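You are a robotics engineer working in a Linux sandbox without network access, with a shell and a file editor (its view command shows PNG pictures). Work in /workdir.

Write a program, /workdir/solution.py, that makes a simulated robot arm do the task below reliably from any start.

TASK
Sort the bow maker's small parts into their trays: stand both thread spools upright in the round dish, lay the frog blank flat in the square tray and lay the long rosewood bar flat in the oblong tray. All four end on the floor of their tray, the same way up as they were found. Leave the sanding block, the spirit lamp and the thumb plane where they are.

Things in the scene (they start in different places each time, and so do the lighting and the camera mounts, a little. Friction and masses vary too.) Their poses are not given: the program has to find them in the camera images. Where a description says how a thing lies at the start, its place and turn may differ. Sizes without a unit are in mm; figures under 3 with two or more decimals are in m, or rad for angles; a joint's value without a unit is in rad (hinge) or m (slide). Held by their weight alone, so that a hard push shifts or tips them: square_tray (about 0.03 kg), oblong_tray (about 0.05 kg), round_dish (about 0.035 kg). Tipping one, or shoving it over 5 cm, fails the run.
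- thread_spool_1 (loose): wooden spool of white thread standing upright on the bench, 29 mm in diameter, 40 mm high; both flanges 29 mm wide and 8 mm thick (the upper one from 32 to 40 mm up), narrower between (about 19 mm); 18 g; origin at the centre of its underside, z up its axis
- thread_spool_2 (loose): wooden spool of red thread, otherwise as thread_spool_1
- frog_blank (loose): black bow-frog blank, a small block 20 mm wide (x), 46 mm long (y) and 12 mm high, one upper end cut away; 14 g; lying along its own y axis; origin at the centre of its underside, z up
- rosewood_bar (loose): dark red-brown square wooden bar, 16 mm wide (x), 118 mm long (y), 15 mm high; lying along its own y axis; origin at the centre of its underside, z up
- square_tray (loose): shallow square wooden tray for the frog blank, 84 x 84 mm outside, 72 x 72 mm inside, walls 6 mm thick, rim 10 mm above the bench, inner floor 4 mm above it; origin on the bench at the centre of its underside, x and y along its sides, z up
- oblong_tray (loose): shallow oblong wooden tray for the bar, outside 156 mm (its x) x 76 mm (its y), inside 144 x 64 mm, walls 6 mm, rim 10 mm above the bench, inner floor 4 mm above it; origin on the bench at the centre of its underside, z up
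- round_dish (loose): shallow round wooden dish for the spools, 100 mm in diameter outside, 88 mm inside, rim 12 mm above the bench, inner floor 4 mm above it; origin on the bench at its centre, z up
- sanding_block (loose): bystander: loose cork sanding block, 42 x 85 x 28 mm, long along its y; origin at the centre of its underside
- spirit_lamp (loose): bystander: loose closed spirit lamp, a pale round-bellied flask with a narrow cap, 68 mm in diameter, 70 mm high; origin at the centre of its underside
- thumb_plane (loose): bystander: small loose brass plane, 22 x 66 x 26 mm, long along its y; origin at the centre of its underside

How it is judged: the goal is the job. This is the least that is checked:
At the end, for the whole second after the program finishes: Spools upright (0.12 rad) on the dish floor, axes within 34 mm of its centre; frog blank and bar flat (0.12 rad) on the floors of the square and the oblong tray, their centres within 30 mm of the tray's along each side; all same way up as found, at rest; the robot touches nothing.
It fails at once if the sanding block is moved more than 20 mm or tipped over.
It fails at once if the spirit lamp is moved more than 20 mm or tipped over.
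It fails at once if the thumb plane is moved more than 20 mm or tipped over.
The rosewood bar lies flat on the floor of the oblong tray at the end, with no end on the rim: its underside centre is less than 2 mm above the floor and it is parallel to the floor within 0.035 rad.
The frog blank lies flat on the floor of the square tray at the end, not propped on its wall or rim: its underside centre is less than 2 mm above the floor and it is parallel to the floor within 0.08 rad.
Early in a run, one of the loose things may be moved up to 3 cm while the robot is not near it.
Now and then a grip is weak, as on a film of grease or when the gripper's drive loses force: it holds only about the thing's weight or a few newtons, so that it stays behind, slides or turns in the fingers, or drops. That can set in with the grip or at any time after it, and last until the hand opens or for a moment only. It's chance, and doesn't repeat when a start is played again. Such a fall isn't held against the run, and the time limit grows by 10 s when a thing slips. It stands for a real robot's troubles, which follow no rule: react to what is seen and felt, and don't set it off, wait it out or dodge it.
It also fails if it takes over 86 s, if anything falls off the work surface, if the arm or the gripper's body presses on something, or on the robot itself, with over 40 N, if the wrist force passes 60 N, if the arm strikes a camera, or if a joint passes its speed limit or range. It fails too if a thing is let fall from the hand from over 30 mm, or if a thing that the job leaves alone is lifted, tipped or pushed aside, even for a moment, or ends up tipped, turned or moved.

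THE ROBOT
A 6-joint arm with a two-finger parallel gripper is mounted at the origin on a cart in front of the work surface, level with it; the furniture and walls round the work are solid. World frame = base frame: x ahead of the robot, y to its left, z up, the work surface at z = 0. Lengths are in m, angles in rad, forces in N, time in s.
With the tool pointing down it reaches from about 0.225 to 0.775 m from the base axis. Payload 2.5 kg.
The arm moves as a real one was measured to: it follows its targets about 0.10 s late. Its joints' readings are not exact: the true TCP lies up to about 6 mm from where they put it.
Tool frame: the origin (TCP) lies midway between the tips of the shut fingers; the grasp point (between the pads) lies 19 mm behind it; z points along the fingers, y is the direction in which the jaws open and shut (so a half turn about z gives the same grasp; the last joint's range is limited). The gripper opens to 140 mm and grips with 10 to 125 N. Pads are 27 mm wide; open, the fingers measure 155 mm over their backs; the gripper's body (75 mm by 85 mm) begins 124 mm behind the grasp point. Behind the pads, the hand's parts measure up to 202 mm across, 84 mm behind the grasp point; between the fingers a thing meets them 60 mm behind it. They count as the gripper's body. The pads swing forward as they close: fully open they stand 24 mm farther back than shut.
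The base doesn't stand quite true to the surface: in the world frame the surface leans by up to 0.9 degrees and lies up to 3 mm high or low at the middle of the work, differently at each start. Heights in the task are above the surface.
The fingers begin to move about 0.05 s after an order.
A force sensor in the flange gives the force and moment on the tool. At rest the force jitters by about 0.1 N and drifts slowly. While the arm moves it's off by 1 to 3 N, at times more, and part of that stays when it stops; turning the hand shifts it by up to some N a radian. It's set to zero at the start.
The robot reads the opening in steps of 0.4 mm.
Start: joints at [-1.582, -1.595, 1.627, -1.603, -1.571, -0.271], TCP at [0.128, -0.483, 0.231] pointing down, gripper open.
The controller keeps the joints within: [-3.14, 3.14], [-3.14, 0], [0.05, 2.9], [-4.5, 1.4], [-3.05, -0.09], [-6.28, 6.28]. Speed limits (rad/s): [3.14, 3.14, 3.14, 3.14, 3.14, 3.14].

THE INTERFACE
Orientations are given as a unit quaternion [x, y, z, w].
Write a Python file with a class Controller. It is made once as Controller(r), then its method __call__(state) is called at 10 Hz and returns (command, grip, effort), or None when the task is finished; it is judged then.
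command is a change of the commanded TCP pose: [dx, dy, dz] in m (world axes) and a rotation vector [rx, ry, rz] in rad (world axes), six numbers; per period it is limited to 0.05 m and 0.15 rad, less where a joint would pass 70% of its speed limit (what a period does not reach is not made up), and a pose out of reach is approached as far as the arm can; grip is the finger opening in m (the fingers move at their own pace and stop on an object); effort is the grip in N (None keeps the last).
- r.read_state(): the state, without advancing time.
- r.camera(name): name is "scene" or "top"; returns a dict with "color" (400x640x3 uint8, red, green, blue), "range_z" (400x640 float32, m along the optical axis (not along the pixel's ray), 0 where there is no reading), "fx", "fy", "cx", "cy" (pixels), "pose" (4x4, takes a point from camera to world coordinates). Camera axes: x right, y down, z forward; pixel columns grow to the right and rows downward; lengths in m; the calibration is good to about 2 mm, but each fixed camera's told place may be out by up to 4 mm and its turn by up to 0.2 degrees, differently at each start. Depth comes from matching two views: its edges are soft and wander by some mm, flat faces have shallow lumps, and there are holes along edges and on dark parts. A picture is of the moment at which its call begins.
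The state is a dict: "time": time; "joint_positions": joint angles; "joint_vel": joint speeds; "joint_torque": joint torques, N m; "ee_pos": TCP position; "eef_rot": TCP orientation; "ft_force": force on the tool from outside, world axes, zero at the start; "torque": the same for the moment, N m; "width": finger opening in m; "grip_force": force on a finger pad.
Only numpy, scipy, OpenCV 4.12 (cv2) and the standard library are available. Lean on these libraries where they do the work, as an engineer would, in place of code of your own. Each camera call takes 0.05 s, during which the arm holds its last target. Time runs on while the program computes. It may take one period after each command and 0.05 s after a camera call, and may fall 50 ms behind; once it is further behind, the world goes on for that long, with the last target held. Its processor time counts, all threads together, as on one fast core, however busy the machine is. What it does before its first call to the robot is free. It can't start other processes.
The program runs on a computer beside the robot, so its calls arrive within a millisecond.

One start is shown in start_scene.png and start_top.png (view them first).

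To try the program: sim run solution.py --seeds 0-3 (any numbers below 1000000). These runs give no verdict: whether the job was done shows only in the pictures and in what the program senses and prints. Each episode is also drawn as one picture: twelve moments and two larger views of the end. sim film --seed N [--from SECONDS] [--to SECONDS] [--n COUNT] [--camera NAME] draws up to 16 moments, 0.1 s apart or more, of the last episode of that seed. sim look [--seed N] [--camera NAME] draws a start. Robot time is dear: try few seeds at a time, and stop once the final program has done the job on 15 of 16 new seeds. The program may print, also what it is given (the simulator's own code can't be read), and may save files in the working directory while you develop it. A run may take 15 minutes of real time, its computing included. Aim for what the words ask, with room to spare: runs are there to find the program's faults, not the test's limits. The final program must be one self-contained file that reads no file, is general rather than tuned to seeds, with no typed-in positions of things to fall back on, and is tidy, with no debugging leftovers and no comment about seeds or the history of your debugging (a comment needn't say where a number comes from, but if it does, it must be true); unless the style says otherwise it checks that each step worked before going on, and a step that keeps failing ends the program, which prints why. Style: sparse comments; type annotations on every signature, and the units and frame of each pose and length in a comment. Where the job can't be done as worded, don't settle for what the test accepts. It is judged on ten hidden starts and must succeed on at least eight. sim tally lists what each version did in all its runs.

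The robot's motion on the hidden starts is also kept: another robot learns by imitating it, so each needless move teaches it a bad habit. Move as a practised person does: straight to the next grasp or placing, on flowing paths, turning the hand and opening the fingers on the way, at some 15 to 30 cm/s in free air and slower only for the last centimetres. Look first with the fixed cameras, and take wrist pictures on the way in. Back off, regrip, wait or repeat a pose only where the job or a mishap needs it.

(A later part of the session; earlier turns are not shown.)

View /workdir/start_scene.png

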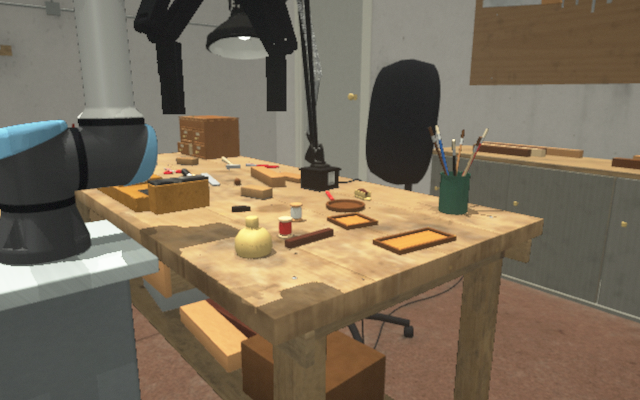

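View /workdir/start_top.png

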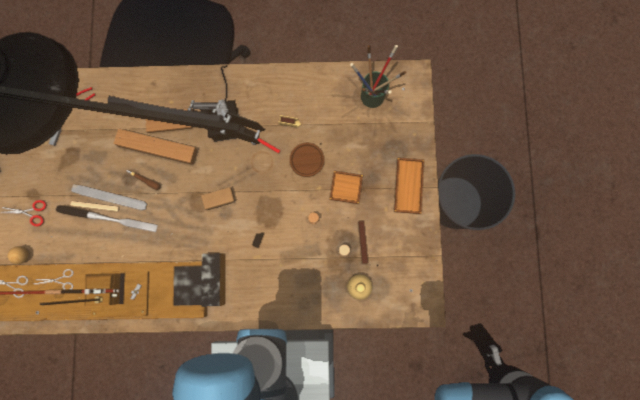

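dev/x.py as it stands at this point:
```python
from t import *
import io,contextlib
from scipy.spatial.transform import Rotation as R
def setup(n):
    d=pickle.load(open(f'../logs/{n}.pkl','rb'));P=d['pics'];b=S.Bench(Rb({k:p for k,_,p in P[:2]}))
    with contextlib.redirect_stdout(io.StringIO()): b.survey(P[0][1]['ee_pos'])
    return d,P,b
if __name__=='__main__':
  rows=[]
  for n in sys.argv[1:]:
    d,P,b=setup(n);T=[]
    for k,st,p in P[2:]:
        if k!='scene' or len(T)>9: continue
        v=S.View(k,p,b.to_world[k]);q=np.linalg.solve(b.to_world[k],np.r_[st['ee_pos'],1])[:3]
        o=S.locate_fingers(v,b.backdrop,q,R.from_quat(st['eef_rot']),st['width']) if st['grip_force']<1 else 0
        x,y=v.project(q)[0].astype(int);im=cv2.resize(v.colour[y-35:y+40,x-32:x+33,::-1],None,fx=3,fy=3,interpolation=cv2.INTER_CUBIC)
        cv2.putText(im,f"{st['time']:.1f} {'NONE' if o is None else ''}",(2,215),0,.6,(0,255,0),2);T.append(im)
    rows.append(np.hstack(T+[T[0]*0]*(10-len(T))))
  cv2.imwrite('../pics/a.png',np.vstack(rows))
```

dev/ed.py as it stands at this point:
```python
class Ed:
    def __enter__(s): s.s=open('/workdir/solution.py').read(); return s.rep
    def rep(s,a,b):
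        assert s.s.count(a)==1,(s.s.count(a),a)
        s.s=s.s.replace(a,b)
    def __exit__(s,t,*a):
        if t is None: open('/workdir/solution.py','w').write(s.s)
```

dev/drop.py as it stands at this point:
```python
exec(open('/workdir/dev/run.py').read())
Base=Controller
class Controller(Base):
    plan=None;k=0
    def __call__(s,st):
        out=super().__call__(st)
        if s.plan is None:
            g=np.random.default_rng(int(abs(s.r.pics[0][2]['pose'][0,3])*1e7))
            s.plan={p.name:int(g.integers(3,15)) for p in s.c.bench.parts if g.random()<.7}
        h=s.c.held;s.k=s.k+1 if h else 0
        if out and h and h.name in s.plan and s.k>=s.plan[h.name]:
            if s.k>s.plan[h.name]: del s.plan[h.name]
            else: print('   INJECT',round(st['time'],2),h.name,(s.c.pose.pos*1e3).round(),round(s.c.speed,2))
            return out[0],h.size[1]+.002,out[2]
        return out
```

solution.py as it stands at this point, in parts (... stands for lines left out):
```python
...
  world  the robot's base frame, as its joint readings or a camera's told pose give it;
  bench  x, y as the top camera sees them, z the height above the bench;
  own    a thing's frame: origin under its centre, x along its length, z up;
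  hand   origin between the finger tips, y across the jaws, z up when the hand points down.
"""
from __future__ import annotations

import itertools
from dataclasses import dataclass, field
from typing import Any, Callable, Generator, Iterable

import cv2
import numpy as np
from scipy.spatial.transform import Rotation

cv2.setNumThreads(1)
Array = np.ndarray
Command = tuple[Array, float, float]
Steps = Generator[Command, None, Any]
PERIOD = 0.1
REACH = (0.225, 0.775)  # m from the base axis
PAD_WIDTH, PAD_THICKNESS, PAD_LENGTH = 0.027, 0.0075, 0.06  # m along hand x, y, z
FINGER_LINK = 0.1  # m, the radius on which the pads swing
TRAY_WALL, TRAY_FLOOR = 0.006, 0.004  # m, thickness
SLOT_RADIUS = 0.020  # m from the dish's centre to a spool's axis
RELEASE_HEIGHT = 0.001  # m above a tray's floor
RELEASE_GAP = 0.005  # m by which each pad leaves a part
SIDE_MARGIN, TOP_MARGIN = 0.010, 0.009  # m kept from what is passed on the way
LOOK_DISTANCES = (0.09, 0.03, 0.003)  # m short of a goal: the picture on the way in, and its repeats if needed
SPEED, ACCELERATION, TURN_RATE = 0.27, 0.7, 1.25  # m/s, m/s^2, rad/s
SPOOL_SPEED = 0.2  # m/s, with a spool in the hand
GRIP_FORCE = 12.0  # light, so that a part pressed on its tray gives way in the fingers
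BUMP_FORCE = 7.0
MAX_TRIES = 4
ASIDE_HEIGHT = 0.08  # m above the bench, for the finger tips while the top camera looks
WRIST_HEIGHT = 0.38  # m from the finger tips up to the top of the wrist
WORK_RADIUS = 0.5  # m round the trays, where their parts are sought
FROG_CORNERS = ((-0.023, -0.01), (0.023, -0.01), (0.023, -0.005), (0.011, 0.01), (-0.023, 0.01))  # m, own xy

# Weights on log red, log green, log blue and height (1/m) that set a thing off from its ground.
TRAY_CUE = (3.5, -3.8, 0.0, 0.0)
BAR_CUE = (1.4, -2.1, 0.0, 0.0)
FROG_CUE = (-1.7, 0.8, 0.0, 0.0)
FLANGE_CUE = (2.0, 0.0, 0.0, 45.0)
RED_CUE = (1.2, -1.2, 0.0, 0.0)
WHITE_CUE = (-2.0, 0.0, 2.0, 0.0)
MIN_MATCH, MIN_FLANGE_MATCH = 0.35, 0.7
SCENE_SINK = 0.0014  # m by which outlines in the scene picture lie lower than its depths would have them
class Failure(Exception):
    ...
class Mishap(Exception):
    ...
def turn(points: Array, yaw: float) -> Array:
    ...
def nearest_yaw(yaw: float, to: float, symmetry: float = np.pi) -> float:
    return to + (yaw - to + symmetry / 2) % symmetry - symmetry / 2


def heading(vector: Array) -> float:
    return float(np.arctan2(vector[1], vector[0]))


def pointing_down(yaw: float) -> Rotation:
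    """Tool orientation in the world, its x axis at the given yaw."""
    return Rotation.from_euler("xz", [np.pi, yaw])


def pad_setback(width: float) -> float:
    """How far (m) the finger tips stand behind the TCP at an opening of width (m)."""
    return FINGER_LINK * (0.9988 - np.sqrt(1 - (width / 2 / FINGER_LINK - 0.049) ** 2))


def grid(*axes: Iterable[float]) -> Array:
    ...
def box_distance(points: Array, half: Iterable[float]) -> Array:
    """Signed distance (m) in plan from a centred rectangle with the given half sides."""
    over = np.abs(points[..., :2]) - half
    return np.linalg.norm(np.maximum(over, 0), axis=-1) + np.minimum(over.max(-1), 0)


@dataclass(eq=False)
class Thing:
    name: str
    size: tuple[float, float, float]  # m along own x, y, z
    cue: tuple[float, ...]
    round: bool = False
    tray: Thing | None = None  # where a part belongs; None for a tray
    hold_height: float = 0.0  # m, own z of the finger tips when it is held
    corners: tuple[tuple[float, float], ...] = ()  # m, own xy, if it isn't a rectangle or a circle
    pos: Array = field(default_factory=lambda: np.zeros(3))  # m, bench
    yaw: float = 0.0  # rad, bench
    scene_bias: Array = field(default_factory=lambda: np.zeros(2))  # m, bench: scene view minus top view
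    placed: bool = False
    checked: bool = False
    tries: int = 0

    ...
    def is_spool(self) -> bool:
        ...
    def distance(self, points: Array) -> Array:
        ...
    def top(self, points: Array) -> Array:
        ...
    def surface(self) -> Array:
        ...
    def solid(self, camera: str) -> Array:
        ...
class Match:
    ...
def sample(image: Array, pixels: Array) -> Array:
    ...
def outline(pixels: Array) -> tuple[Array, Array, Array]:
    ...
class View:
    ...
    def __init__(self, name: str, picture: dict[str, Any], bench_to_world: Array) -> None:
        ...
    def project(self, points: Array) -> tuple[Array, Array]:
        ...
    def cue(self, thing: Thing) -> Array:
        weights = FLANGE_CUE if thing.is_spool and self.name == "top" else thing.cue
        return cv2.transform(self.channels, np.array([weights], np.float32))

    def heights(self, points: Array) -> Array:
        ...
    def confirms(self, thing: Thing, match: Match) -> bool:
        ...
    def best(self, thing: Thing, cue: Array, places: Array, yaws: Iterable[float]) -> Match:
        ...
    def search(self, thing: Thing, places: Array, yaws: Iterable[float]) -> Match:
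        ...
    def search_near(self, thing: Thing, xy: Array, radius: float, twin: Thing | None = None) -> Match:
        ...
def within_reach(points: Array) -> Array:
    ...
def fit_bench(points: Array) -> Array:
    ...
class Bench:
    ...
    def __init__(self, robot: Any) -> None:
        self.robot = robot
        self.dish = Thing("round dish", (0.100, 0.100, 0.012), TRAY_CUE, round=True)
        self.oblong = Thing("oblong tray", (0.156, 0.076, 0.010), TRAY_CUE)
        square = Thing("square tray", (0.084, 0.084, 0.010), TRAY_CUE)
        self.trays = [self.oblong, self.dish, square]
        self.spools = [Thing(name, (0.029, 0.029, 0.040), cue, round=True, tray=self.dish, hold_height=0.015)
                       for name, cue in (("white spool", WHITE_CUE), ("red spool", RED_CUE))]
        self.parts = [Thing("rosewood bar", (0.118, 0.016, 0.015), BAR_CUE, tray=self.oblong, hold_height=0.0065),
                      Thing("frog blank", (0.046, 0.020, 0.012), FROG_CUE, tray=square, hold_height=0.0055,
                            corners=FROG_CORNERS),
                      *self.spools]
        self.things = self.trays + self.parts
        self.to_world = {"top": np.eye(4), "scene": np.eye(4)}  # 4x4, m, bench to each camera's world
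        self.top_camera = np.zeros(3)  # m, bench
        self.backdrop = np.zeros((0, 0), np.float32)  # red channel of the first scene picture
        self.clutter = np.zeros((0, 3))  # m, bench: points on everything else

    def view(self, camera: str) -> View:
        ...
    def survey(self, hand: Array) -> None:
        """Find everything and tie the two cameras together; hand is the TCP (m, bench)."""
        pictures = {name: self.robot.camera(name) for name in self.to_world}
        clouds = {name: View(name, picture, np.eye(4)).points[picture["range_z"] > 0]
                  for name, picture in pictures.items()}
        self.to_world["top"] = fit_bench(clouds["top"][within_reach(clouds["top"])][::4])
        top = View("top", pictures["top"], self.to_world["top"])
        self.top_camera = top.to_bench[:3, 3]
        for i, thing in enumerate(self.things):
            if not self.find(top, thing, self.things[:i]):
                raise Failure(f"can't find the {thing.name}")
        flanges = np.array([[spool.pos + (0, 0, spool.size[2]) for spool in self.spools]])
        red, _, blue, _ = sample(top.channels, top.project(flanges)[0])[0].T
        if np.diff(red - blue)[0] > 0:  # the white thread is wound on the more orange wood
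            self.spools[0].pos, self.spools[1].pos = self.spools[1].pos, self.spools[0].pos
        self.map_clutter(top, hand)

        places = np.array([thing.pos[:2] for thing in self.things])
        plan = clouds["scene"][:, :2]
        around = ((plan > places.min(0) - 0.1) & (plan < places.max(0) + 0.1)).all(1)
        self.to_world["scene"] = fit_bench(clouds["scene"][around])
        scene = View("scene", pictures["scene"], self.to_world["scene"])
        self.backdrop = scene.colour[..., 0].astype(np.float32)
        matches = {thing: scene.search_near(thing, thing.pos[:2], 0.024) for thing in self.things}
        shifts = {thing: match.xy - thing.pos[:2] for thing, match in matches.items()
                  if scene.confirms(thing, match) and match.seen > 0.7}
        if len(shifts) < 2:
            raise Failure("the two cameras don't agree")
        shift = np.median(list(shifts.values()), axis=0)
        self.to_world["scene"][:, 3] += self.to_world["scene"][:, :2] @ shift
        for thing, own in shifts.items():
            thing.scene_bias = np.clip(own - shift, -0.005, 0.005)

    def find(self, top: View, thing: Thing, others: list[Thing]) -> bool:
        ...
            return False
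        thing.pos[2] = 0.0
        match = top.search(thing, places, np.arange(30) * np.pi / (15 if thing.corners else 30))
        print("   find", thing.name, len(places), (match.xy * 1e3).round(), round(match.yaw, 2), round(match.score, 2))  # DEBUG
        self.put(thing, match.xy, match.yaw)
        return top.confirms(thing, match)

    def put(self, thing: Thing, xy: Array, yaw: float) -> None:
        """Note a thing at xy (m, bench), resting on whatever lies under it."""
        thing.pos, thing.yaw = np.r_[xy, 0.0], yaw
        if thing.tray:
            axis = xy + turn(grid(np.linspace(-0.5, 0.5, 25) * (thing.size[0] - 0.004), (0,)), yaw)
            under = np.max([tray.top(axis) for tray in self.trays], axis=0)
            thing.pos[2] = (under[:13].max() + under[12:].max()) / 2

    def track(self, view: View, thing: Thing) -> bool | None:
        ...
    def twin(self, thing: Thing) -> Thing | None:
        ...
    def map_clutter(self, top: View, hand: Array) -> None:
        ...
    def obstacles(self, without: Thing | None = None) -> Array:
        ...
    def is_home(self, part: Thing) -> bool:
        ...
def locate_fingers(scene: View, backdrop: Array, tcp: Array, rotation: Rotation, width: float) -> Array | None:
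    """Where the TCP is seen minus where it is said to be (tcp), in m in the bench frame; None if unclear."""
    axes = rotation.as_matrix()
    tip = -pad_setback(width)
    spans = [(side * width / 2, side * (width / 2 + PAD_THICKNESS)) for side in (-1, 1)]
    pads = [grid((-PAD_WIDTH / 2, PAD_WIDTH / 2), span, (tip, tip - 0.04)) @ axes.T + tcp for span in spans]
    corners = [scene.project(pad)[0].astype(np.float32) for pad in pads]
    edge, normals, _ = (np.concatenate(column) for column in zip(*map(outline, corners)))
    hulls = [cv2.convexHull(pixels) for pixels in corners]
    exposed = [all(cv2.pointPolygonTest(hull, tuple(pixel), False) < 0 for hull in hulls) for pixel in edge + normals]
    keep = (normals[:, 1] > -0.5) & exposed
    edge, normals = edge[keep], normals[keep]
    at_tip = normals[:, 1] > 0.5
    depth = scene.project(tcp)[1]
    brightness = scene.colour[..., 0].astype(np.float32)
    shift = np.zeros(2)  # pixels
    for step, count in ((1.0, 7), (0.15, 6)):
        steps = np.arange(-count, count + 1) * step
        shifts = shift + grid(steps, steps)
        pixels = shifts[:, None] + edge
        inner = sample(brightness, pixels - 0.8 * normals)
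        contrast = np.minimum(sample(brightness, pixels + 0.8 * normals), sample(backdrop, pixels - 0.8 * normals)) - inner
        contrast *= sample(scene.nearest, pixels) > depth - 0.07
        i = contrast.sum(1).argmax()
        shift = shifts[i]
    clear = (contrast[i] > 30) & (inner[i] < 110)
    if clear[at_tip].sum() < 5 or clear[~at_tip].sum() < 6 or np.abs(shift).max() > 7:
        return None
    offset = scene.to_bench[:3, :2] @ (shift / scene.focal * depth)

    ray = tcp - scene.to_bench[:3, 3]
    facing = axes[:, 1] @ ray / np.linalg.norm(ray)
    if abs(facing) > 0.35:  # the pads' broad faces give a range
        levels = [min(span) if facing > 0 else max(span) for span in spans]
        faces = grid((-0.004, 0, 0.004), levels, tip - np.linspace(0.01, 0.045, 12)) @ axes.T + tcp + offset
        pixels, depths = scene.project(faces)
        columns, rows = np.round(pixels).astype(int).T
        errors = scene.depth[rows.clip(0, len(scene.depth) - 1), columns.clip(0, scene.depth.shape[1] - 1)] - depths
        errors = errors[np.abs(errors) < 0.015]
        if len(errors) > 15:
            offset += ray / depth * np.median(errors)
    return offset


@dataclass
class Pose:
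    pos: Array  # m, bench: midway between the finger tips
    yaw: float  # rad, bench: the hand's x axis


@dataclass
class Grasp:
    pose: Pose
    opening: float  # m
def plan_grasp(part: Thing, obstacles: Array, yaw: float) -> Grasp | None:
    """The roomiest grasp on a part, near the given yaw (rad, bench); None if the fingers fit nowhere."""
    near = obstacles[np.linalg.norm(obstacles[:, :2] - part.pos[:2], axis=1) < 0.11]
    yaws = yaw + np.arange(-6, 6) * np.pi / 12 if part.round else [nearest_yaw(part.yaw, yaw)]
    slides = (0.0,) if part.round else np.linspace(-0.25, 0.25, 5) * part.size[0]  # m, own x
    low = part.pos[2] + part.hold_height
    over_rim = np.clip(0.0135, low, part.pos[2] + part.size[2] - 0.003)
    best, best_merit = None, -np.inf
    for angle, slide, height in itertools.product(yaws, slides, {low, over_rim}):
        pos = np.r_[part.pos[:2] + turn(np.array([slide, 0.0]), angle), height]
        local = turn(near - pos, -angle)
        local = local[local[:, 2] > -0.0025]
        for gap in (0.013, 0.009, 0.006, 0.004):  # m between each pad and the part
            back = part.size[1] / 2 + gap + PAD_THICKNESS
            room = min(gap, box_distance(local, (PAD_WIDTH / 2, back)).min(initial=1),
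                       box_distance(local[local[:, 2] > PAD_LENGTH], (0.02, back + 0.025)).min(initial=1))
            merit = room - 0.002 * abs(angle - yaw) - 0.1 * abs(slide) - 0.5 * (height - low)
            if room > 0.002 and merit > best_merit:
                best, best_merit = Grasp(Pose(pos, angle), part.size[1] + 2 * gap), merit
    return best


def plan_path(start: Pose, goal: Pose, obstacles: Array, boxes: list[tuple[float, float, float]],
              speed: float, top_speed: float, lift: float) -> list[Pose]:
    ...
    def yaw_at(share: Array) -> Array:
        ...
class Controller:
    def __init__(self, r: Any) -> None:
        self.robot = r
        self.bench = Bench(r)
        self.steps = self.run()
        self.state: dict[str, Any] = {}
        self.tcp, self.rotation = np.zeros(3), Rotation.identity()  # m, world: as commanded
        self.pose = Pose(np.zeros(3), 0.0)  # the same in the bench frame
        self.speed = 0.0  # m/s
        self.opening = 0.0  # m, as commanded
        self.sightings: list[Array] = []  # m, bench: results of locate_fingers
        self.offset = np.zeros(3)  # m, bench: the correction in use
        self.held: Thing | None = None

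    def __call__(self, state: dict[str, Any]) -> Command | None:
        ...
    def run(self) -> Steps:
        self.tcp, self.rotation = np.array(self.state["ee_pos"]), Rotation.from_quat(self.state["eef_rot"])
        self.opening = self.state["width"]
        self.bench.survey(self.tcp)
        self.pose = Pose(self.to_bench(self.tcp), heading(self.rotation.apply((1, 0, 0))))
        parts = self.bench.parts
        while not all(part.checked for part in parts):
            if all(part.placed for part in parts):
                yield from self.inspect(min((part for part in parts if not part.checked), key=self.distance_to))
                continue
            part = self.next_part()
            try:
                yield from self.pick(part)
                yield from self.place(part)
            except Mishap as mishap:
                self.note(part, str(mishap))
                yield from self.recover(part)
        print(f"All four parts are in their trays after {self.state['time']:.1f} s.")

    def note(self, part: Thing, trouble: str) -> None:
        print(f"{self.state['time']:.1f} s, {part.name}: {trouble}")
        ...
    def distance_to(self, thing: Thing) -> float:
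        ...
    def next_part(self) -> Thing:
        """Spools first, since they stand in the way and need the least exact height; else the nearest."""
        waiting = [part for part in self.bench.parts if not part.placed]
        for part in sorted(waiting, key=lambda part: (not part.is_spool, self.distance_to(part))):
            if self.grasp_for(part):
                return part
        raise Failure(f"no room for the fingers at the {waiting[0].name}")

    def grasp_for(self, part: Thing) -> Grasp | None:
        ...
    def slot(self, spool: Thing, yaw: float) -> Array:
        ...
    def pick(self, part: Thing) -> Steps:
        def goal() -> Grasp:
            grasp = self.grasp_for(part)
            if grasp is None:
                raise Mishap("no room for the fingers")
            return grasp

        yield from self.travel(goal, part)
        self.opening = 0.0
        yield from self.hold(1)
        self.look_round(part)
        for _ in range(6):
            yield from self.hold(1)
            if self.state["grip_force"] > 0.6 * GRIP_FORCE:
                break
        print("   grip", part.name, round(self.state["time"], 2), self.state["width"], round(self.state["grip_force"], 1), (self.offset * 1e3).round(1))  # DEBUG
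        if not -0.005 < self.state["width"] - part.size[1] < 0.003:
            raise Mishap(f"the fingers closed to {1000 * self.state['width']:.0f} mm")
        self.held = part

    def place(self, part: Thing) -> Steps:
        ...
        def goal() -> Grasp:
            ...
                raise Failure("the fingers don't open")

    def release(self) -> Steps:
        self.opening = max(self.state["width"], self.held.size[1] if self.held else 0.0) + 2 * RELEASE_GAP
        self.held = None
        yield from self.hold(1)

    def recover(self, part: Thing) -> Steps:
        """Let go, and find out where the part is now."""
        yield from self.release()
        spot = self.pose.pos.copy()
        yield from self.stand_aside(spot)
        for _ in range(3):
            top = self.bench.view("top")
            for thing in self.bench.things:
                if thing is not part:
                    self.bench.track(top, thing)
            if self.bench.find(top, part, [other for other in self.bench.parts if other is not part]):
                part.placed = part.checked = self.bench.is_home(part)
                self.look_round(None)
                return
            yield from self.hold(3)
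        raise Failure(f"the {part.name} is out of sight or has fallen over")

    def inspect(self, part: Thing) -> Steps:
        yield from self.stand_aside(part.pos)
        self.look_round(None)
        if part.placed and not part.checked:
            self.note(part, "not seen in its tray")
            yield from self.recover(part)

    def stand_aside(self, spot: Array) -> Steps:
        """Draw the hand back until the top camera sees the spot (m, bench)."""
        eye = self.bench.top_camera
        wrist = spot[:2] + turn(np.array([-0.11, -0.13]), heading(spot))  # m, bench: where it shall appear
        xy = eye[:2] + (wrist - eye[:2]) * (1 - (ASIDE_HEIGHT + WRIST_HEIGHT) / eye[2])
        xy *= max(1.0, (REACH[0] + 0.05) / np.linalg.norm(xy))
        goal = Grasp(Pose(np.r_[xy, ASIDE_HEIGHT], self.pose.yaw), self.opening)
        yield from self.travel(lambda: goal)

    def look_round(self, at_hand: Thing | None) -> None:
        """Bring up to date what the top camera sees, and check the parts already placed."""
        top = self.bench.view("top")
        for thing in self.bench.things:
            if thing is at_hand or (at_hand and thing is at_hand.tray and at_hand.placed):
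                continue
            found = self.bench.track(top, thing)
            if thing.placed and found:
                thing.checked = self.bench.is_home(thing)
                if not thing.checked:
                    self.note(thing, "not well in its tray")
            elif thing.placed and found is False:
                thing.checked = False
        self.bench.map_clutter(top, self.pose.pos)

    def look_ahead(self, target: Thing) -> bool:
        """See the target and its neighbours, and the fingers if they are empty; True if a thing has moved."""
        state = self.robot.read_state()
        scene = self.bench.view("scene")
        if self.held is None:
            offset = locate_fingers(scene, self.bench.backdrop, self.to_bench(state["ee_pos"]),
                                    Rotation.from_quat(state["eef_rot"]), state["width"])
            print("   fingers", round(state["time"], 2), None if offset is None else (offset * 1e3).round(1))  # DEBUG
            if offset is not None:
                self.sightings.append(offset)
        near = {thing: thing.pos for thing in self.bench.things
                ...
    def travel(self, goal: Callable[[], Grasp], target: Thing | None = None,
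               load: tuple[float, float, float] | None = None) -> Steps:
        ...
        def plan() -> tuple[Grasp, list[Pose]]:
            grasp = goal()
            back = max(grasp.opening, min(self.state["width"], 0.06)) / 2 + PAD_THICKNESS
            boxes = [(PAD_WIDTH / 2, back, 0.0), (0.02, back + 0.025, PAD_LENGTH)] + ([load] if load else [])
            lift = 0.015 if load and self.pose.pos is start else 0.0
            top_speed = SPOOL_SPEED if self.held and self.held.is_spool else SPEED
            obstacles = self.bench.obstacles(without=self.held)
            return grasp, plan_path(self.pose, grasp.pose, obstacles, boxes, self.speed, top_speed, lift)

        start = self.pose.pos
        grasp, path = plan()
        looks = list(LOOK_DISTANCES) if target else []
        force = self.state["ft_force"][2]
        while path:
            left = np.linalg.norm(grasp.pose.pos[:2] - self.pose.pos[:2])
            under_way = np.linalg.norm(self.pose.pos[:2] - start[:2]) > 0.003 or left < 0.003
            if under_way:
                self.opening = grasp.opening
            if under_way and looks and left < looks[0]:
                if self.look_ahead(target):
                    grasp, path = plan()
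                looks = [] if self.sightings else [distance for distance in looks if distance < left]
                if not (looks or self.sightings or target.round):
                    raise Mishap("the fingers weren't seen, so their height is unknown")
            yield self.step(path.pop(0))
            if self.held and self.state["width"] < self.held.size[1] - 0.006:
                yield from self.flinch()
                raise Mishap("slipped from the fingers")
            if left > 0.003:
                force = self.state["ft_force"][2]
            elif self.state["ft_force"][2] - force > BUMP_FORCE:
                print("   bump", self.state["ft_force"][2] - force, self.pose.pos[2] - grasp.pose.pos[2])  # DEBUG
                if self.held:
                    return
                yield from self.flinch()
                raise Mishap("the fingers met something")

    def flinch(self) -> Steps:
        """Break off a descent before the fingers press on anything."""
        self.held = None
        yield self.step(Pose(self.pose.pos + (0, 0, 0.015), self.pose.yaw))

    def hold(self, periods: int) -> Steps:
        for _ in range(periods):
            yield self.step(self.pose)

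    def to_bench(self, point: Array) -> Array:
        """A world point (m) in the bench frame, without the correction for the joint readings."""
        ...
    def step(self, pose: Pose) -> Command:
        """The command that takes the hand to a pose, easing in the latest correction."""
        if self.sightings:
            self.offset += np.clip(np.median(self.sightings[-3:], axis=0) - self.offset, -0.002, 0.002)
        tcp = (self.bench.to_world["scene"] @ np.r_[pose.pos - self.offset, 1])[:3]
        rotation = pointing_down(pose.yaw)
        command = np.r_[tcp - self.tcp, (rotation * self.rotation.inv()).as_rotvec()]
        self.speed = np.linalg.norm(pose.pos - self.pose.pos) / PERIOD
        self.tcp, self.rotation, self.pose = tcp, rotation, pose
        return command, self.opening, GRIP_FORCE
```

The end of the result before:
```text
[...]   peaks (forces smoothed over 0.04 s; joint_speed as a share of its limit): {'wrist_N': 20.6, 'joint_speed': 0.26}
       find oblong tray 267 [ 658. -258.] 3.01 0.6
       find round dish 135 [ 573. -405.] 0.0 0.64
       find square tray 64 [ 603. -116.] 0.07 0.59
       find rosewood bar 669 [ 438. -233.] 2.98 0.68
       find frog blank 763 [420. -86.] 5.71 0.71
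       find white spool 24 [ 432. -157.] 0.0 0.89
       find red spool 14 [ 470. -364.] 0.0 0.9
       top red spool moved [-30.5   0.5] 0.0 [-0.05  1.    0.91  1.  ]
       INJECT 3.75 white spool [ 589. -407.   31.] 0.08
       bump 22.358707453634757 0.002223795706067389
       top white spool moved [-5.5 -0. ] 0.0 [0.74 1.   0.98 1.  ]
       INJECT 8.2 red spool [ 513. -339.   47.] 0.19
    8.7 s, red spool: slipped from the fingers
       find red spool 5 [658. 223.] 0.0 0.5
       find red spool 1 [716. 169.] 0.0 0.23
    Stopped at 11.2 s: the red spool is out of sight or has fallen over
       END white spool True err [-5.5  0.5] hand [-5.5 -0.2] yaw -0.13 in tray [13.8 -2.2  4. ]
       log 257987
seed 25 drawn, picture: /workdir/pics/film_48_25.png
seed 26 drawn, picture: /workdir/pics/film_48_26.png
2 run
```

```bash
cd /workdir; sim film --seed 25 --from 3.4 --to 4.6 --n 12; cd dev; python3 - <<'E'
from x import *
rows=[]
for n,c in(('396659',(.45,-.21)),('257987',(.53,-.36)),('181488',(.62,-.31)),('286362',(.47,-.06))):
    d,P,b=setup(n);T=[]
    tops=[(st,p) for k,st,p in P if k=='top']
    for st,p in [tops[0]]+[t for t in tops if t[0]['time']>(5 if n in('396659','181488') else 10)][:3]:
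        v=S.View('top',p,b.to_world['top']);x,y=v.project(np.r_[c,0])[0].astype(int)
        T.append(cv2.resize(v.colour[y-40:y+40,x-40:x+40,::-1],None,fx=4,fy=4,interpolation=cv2.INTER_CUBIC))
    h=cv2.applyColorMap(np.clip((v.height+.01)/.06*255,0,255).astype('u1'),cv2.COLORMAP_TURBO)
    T.append(cv2.resize(h[y-40:y+40,x-40:x+40],None,fx=4,fy=4))
    rows.append(np.hstack(T+[T[0]*0]*(5-len(T))))
cv2.imwrite('../pics/a.png',np.vstack(rows))
E
ls -t ../pics | head -3
```

View /workdir/pics/a.png

```text
picture: /workdir/pics/part_0_25.png
a.png
part_0_25.png
film_48_26.png
```

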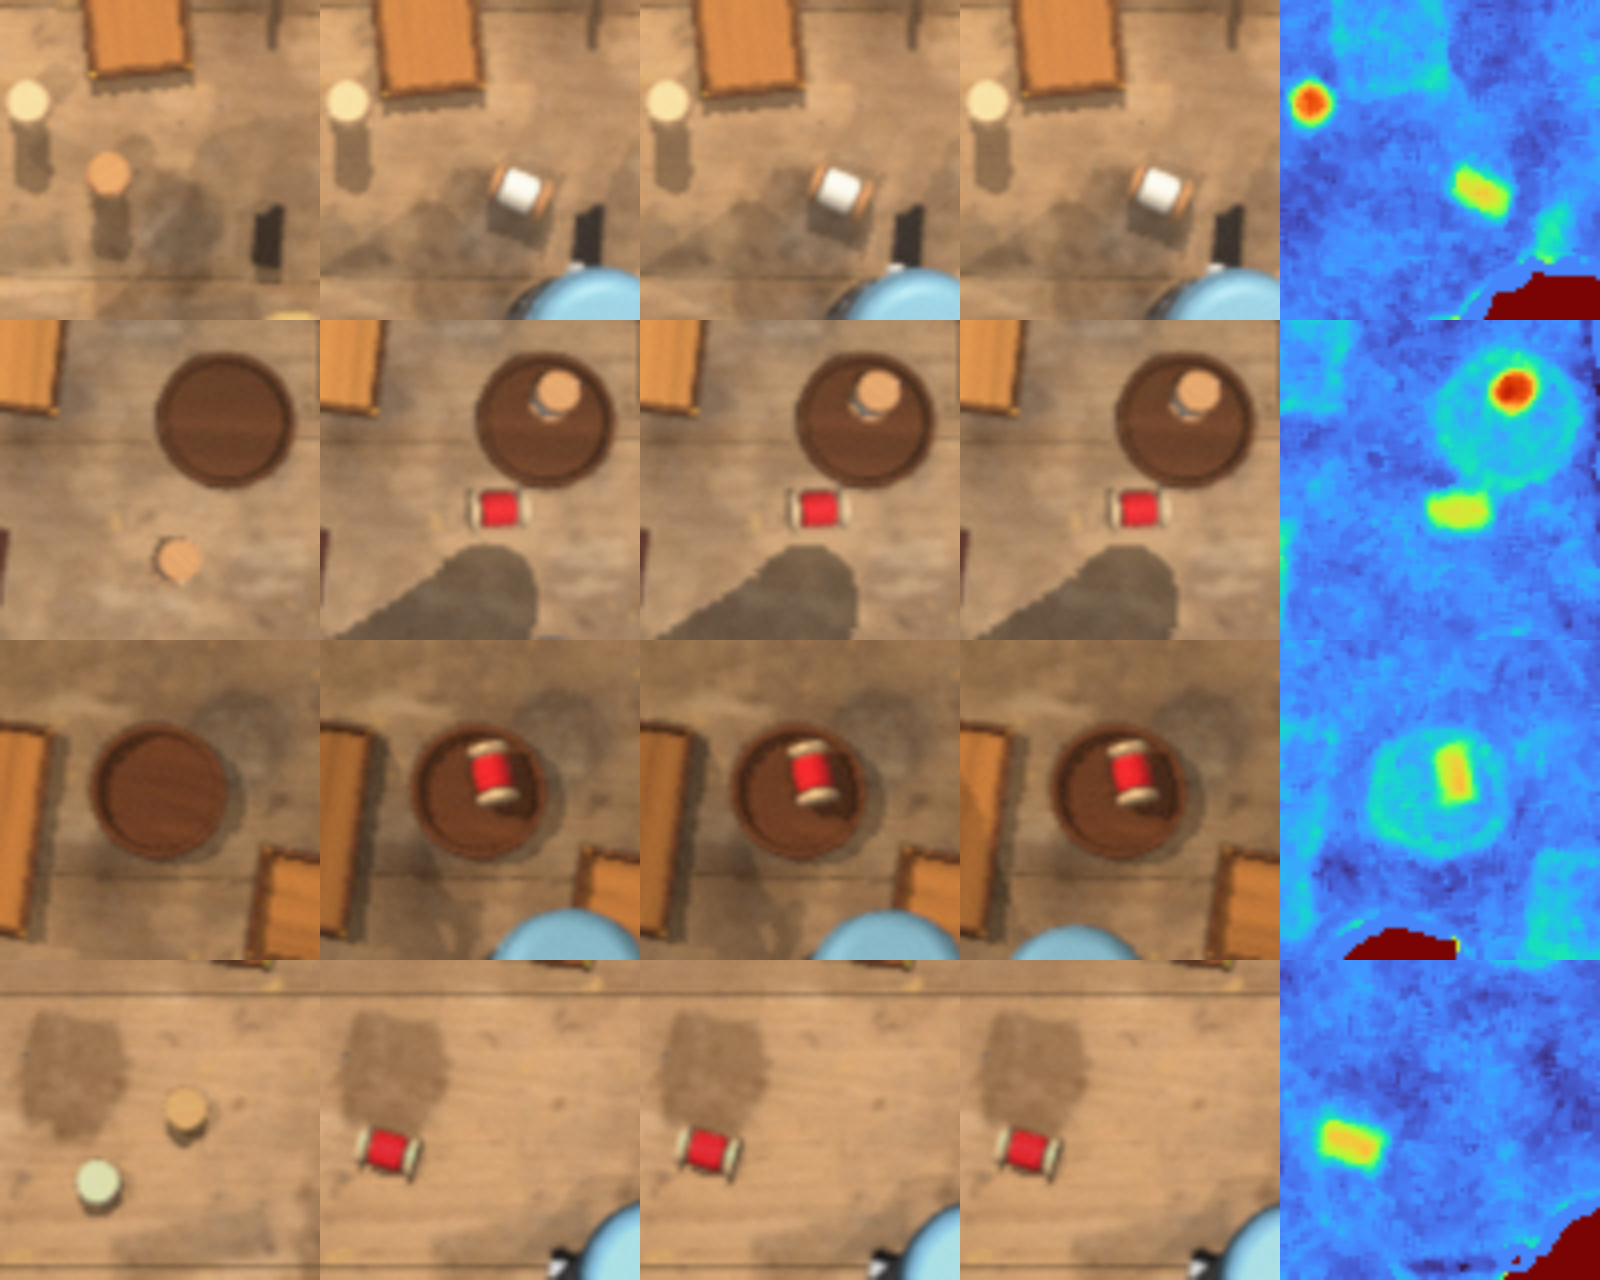

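```bash
cd /workdir/dev; cp ../solution.py v1.py; python3 - <<'E'
from ed import Ed
with Ed() as rep:
    a=open('../solution.py').read()
    rep("import itertools\n","import itertools\nfrom collections import deque\n")
    rep('''def pointing_down(yaw: float) -> Rotation:
    """Tool orientation in the world, its x axis at the given yaw."""
    return Rotation.from_euler("xz", [np.pi, yaw])


''','')
    rep('''    yaw: float  # rad, bench: the hand's x axis
''','''    yaw: float  # rad, bench: the hand's x axis
    tilt: float = 0.0  # rad by which that axis is raised

    def rotation(self) -> Rotation:
        """Of the tool, in the world."""
        return Rotation.from_euler("xyz", [np.pi, -self.tilt, self.yaw])
''')
    rep("rotation = pointing_down(pose.yaw)","rotation = pose.rotation()")
    rep("MAX_TRIES = 4\n","MAX_TRIES = 4\nSTAND_UP_TILT = 1.22  # rad; from there a fallen spool settles upright by itself\n")
    rep("    corners: tuple[","    hold_places: tuple[float, ...] = (0.0,)  # m, own x at which it may be held\n    corners: tuple[")
    rep(a[a.index('        self.parts = [Thing("rosewood'):a.index("        self.things = self.trays")],'''        bar = Thing("rosewood bar", (0.118, 0.016, 0.015), BAR_CUE, tray=self.oblong, hold_height=0.0065,
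                    hold_places=(-0.03, -0.015, 0.0, 0.015, 0.03))
        frog = Thing("frog blank", (0.046, 0.020, 0.012), FROG_CUE, tray=square, hold_height=0.0055,
                     hold_places=(-0.012, -0.006, 0.0, 0.006), corners=FROG_CORNERS)
        self.parts = [bar, frog, *self.spools]
''')
    rep('''    slides = (0.0,) if part.round else np.linspace(-0.25, 0.25, 5) * part.size[0]  # m, own x
''','')
    rep("itertools.product(yaws, slides,","itertools.product(yaws, part.hold_places,")
    rep("turn(np.array([slide, 0.0]), angle), height]","turn(np.array([slide, 0.0]), part.yaw), height]")
    rep('''    def put(self''','''    def find_fallen(self, top: View, spool: Thing, origin: Array) -> Thing | None:
        """A spool that toppled near origin (m, bench). Its ends look alike: own x, its top, is taken to point away."""
        near = (np.linalg.norm(top.points[..., :2] - origin[:2], axis=-1) < 0.25) & (top.depth > 0)
        points, height, cue = top.points[near].astype(float), top.height[near], top.weigh(spool.cue)[near]
        candidates = (height > 0.014) & (height < 0.045) & (self.twin(spool).distance(points) > 0.004)
        thread = points[candidates & (cue > np.median(cue) + 0.7), :2]
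        if len(thread) < 25:
            return None
        thread = thread[np.linalg.norm(thread - np.median(thread, axis=0), axis=1) < 0.02]
        if len(thread) < 25:
            return None
        xy = thread.mean(0)
        close = candidates & (np.linalg.norm(points[:, :2] - xy, axis=1) < 0.03)
        body = points[close & (height > np.percentile(height[close], 90) - 0.01), :2]
        axis = np.linalg.eigh(np.cov(body.T))[1][:, -1]
        fallen = Thing(spool.name, (0.040, 0.029, 0.027), spool.cue, tray=self.dish, hold_height=0.007,
                       hold_places=(0.012,))
        self.put(fallen, xy, nearest_yaw(heading(axis), heading(xy - origin[:2])))
        spool.pos = fallen.pos
        return fallen

    def room_to_stand_up(self, spool: Thing) -> Array:
        """A place (m, bench xy) near where a part began, with room on its right for the hand to lean over."""
        obstacles = self.obstacles(without=spool)
        steps = np.arange(-2, 3) * 0.02
        places = (self.starts[:, None] + grid(steps, steps)).reshape(-1, 2)
        for place in sorted(places, key=lambda place: np.linalg.norm(place - spool.pos[:2])):
            along, across, height = turn(obstacles - np.r_[place, 0], np.pi / 2 - heading(place)).T
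            under_hand = (along > -0.05) & (np.abs(across) < np.clip(along + 0.03, 0.05, 0.1))
            if not (under_hand & (height > 0.22 * along)).any():
                return place
        raise Failure(f"no room to stand the {spool.name} up")

    def put(self''')
    rep('''        weights = FLANGE_CUE if thing.is_spool and self.name == "top" else thing.cue
        return cv2''','''        return self.weigh(FLANGE_CUE if thing.is_spool and self.name == "top" else thing.cue)

    def weigh(self, weights: tuple[float, ...]) -> Array:
        return cv2''')
    rep("        self.top_camera = np.zeros(3)","        self.starts = np.zeros((0, 2))  # m, bench: where the parts were found\n        self.top_camera = np.zeros(3)")
    rep("        self.map_clutter(top, hand)\n","        self.starts = np.array([part.pos[:2] for part in self.parts])\n        self.map_clutter(top, hand)\n")
    rep("    checked: bool = False\n","    checked: bool = False\n    lost: bool = False\n")
    rep(a[a.index("        while not all(part.checked"):a.index('        print(f"All four')],'''        while not all(part.checked for part in parts):
            part = self.next_part()
            try:
                if part.lost:
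                    yield from self.recover(part)
                elif part.placed:
                    yield from self.inspect(part)
                else:
                    yield from self.pick(part)
                    yield from self.place(part)
            except Mishap as mishap:
                self.note(part, str(mishap))
                part.lost = True
                yield from self.release()
''')
    rep('''        waiting = [part for part in self.bench.parts if not part.placed]
        for part in sorted(waiting, key=lambda part: (not part.is_spool, self.distance_to(part))):
            if self.grasp_for(part):
                return part
        raise Failure(f"no room for the fingers at the {waiting[0].name}")''','''        parts = sorted((part for part in self.bench.parts if not part.checked),
                       key=lambda part: (not part.lost, part.placed, not part.is_spool, self.distance_to(part)))
        for part in parts:
            if part.lost or part.placed or self.grasp_for(part):
                return part
        raise Failure(f"no room for the fingers at the {parts[0].name}")''')
    rep('''        yield from self.travel(goal, part)
        self.opening = 0.0
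''','''        yield from self.travel(goal, part)
        yield from self.grip(part)

    def grip(self, part: Thing) -> Steps:
        self.opening = 0.0
''')
    rep(a[a.index("    def recover("):a.index("    def stand_aside")],'''    def recover(self, part: Thing) -> Steps:
        """Find out where a lost part is now."""
        origin = part.pos.copy()
        yield from self.stand_aside(origin)
        for _ in range(3):
            top = self.bench.view("top")
            for thing in self.bench.things:
                if thing is not part:
                    self.bench.track(top, thing)
            if self.bench.find(top, part, [other for other in self.bench.parts if other is not part]):
                part.placed = part.checked = self.bench.is_home(part)
                part.lost = False
                self.bench.map_clutter(top, self.pose.pos)
                return
            fallen = self.bench.find_fallen(top, part, origin) if part.is_spool else None
            if fallen:
                self.note(part, "fell over; standing it up, with a guess at which end was its top")
                self.bench.map_clutter(top, self.pose.pos)
                yield from self.stand_up(part, fallen)
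                return
            yield from self.hold(3)
        raise Failure(f"can't find the {part.name} again")

    def stand_up(self, spool: Thing, fallen: Thing) -> Steps:
        """Take a fallen spool by its top flange, and lean the hand over until it can stand."""
        grasp = plan_grasp(fallen, self.bench.obstacles(without=spool), self.pose.yaw)
        if grasp is None:
            raise Failure(f"no room for the fingers at the fallen {spool.name}")
        xy = self.bench.room_to_stand_up(spool)
        print("   fallen", (fallen.pos * 1e3).round(), round(fallen.yaw, 2), (xy * 1e3).round())  # DEBUG
        yield from self.travel(lambda: grasp)
        yield from self.grip(spool)
        yaw = nearest_yaw(heading(xy) + np.pi / 2 + grasp.pose.yaw - fallen.yaw, 0.0, 2 * np.pi)
        tilt = STAND_UP_TILT * np.cos(grasp.pose.yaw - fallen.yaw)
        foot = fallen.hold_places[0] + fallen.size[0] / 2  # m from the finger tips to the spool's lower end
        hold = grasp.pose.pos[2] - fallen.pos[2]
        height = foot * np.sin(STAND_UP_TILT) + hold * np.cos(STAND_UP_TILT) + 0.002
        above = Pose(np.r_[xy, ASIDE_HEIGHT], yaw)
        yield from self.travel(lambda: Grasp(above, 0.0), load=(foot, fallen.size[1] / 2, -hold))
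        yield from self.glide(Pose(np.r_[xy, height + 0.012], yaw, tilt), 22)
        yield from self.glide(Pose(np.r_[xy, height], yaw, tilt), 5)
        self.opening, self.held = 0.06, None
        spool.pos = np.r_[xy, 0.0]
        yield from self.hold(4)
        yield from self.glide(Pose(above.pos, yaw, tilt), 6)
        yield from self.glide(above, 20)

    def inspect(self, part: Thing) -> Steps:
        yield from self.stand_aside(part.pos)
        self.look_round(None)
        if part.placed and not part.checked:
            raise Mishap("not seen in its tray")

''')
    rep('''        yield from self.travel(lambda: goal)

    def look_round''','''        if np.linalg.norm(goal.pose.pos - self.pose.pos) > 0.02:
            yield from self.travel(lambda: goal)

    def look_round''')
    rep('''                yield from self.flinch()
                raise Mishap("slipped''','''                self.held.pos = np.r_[self.trail[0][:2], 0.0]
                yield from self.flinch()
                raise Mishap("slipped''')
    rep("        self.speed = 0.0  # m/s\n","        self.speed = 0.0  # m/s\n        self.trail: deque[Array] = deque(maxlen=5)  # m, bench: the latest positions\n")
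    rep("        self.tcp, self.rotation, self.pose = tcp","        self.trail.append(pose.pos)\n        self.tcp, self.rotation, self.pose = tcp")
    rep('''    def hold(self, periods''','''    def glide(self, goal: Pose, periods: int) -> Steps:
        """Ease along a straight line to a pose of the same yaw."""
        start = self.pose
        for share in (1 - np.cos(np.linspace(0, np.pi, periods + 1)[1:])) / 2:
            yield self.step(Pose(start.pos + share * (goal.pos - start.pos), goal.yaw,
                                 start.tilt + share * (goal.tilt - start.tilt)))

    def hold(self, periods''')
E
sed -e 's/for p in s.c.bench.parts if g.random()<.7/for p in s.c.bench.spools[int(g.integers(2)):][:1]/; s/integers(3,15)/integers(6,14)/' drop.py > drop2.py
cd ..;  sim run dev/drop2.py --seeds 22-26 | grep -vE "printed|find .*(tray|dish)|grip .* 1[1-4]\.[0-9] \[|fingers [0-9]| w [0-9]"
```

```text
seed 22: ran (40.49 s, 0.09 s of it while the program computed)
  peaks (forces smoothed over 0.04 s; joint_speed as a share of its limit): {'wrist_N': 3.12, 'joint_speed': 0.48}
       find rosewood bar 755 [437. -91.] 0.19 0.75
       find frog blank 354 [ 442. -198.] 0.39 0.73
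       find white spool 29 [ 417. -268.] 0.0 0.89
       find red spool 14 [427. -42.] 0.0 0.87
       INJECT 8.39 red spool [ 524. -101.   47.] 0.18
    8.8 s, red spool: slipped from the fingers
       find red spool 2 [663. 220.] 0.0 0.48
    10.4 s, red spool: fell over; standing it up, with a guess at which end was its top
       fallen [556. -77.   0.] 0.67 [447.  -2.]
       find red spool 14 [440. -25.] 0.0 0.89
    32.1 s, rosewood bar: slipped from the fingers
       find rosewood bar 754 [437. -95.] 0.13 0.75
    All four parts are in their trays after 39.1 s.
       END rosewood bar True err [-2.5 -1.5] hand [-2.7 -1.2] yaw 0.13 in tray [-3.2 -1.1  4. ]
       END frog blank True err [ 0.5 -2.5] hand [ 0.3 -2.5] yaw 0.09 in tray [ 0.3 -2.5  4. ]
       END white spool True err [ 1.  -2.5] hand [ 0.7 -2.6] yaw 0.13 in tray [20.8 -0.3  4. ]
       END red spool True err [-1. -1.] hand [-1. -1.] yaw -0.04 in tray [-21.   -0.2   4. ]
       log 537402
seed 23: ran (7.45 s, 0.25 s of it while the program computed)
  peaks (forces smoothed over 0.04 s; joint_speed as a share of its limit): {'wrist_N': 2.74, 'joint_speed': 0.23}
       find rosewood bar 757 [489.   1.] -0.03 0.65
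       find frog blank 512 [ 460. -174.] 0.28 0.7
       find white spool 29 [ 449. -360.] 0.0 0.94
       find red spool 16 [ 432. -235.] 0.0 0.93
       INJECT 3.85 red spool [ 575. -326.   41.] 0.19
    4.3 s, red spool: slipped from the fingers
       top rosewood bar moved [-14.   -9.5] 0.0 [-0.02  1.    0.65  1.  ]
       find red spool 1 [ 346. -438.] 0.0 0.12
    6.1 s, red spool: fell over; standing it up, with a guess at which end was its top
    Stopped at 6.1 s: no room for the fingers at the fallen red spool
       log 181488
seed 24: stopped at 8.61 s: the force at the wrist passed 60 N (8.61 s, 0.15 s of it while the program computed)
  peaks (forces smoothed over 0.04 s; joint_speed as a share of its limit): {'wrist_N': 65.58, 'joint_speed': 0.43}
       find rosewood bar 779 [ 477. -295.] 0.21 0.61
       find frog blank 505 [ 386. -207.] 5.94 0.7
       find white spool 29 [426. -18.] 0.0 0.89
       find red spool 16 [476. -77.] 0.0 0.89
       INJECT 4.65 white spool [ 634. -193.   40.] 0.2
    5.1 s, white spool: slipped from the fingers
       find white spool 2 [ 324. -284.] 0.0 0.42
    6.9 s, white spool: fell over; standing it up, with a guess at which end was its top
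       fallen [ 808. -276.    0.] 0.94 [496. -37.]
seed 25: ran (25.68 s, 0.08 s of it while the program computed)
  peaks (forces smoothed over 0.04 s; joint_speed as a share of its limit): {'wrist_N': 3.03, 'joint_speed': 0.24}
       find rosewood bar 740 [439.  -6.] 3.08 0.65
       find frog blank 620 [ 402. -285.] -0.08 0.65
       find white spool 28 [ 442. -172.] 0.0 0.92
       find red spool 14 [ 490. -114.] 0.0 0.91
       INJECT 3.58 white spool [ 466. -223.   47.] 0.19
    4.0 s, white spool: slipped from the fingers
       top oblong tray moved [-14.  20.] 0.02 [-0.01  1.    0.65  1.  ]
       find white spool 20 [ 456. -217.] 0.0 0.92
    All four parts are in their trays after 24.3 s.
       END rosewood bar True err [-0.5  2.5] hand [-0.2  2.5] yaw 0.12 in tray [-0.2  2.5  4. ]
       END frog blank True err [1.  2.5] hand [0.8 2.6] yaw -0.06 in tray [0.9 2.5 4. ]
       END white spool True err [-1.  1.] hand [-0.9  1.1] yaw 0.12 in tray [18.9  3.4  4. ]
       END red spool True err [0.  2.5] hand [0.5 2.4] yaw 0.21 in tray [-19.6  -1.6   4. ]
       log 396659
seed 26: ran (26.22 s, 0.23 s of it while the program computed)
  peaks (forces smoothed over 0.04 s; joint_speed as a share of its limit): {'wrist_N': 3.01, 'joint_speed': 0.45}
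       find rosewood bar 669 [ 438. -233.] 2.98 0.68
       find frog blank 763 [420. -86.] 5.71 0.71
       find white spool 24 [ 432. -157.] 0.0 0.89
       find red spool 14 [ 470. -364.] 0.0 0.9
       top red spool moved [-30.  -0.] 0.0 [-0.08  1.    0.9   1.  ]
       INJECT 8.04 red spool [ 474. -274.   47.] 0.2
    8.4 s, red spool: slipped from the fingers
       find red spool 12 [ 470. -265.] 0.0 0.92
    All four parts are in their trays after 24.8 s.
       END rosewood bar True err [-0.5 -0.5] hand [-0.4 -0.6] yaw -0.13 in tray [-0.1  0.5  4. ]
       END frog blank True err [-1.5 -0. ] hand [-1.5  0.1] yaw 0.09 in tray [-1.   0.1  4. ]
       END white spool True err [1.  1.5] hand [0.8 1.6] yaw -0.13 in tray [20.8 -1.2  4. ]
       END red spool True err [-3. -1.] hand [-2.8 -1.4] yaw -0.13 in tray [-22.8   2.2   4. ]
       log 257987
seed 22 drawn, picture: /workdir/pics/film_53_22.png
seed 23 drawn, picture: /workdir/pics/film_53_23.png
seed 24 drawn, picture: /workdir/pics/film_53_24.png
seed 25 drawn, picture: /workdir/pics/film_53_25.png
seed 26 drawn, picture: /workdir/pics/film_53_26.png
5 run
```

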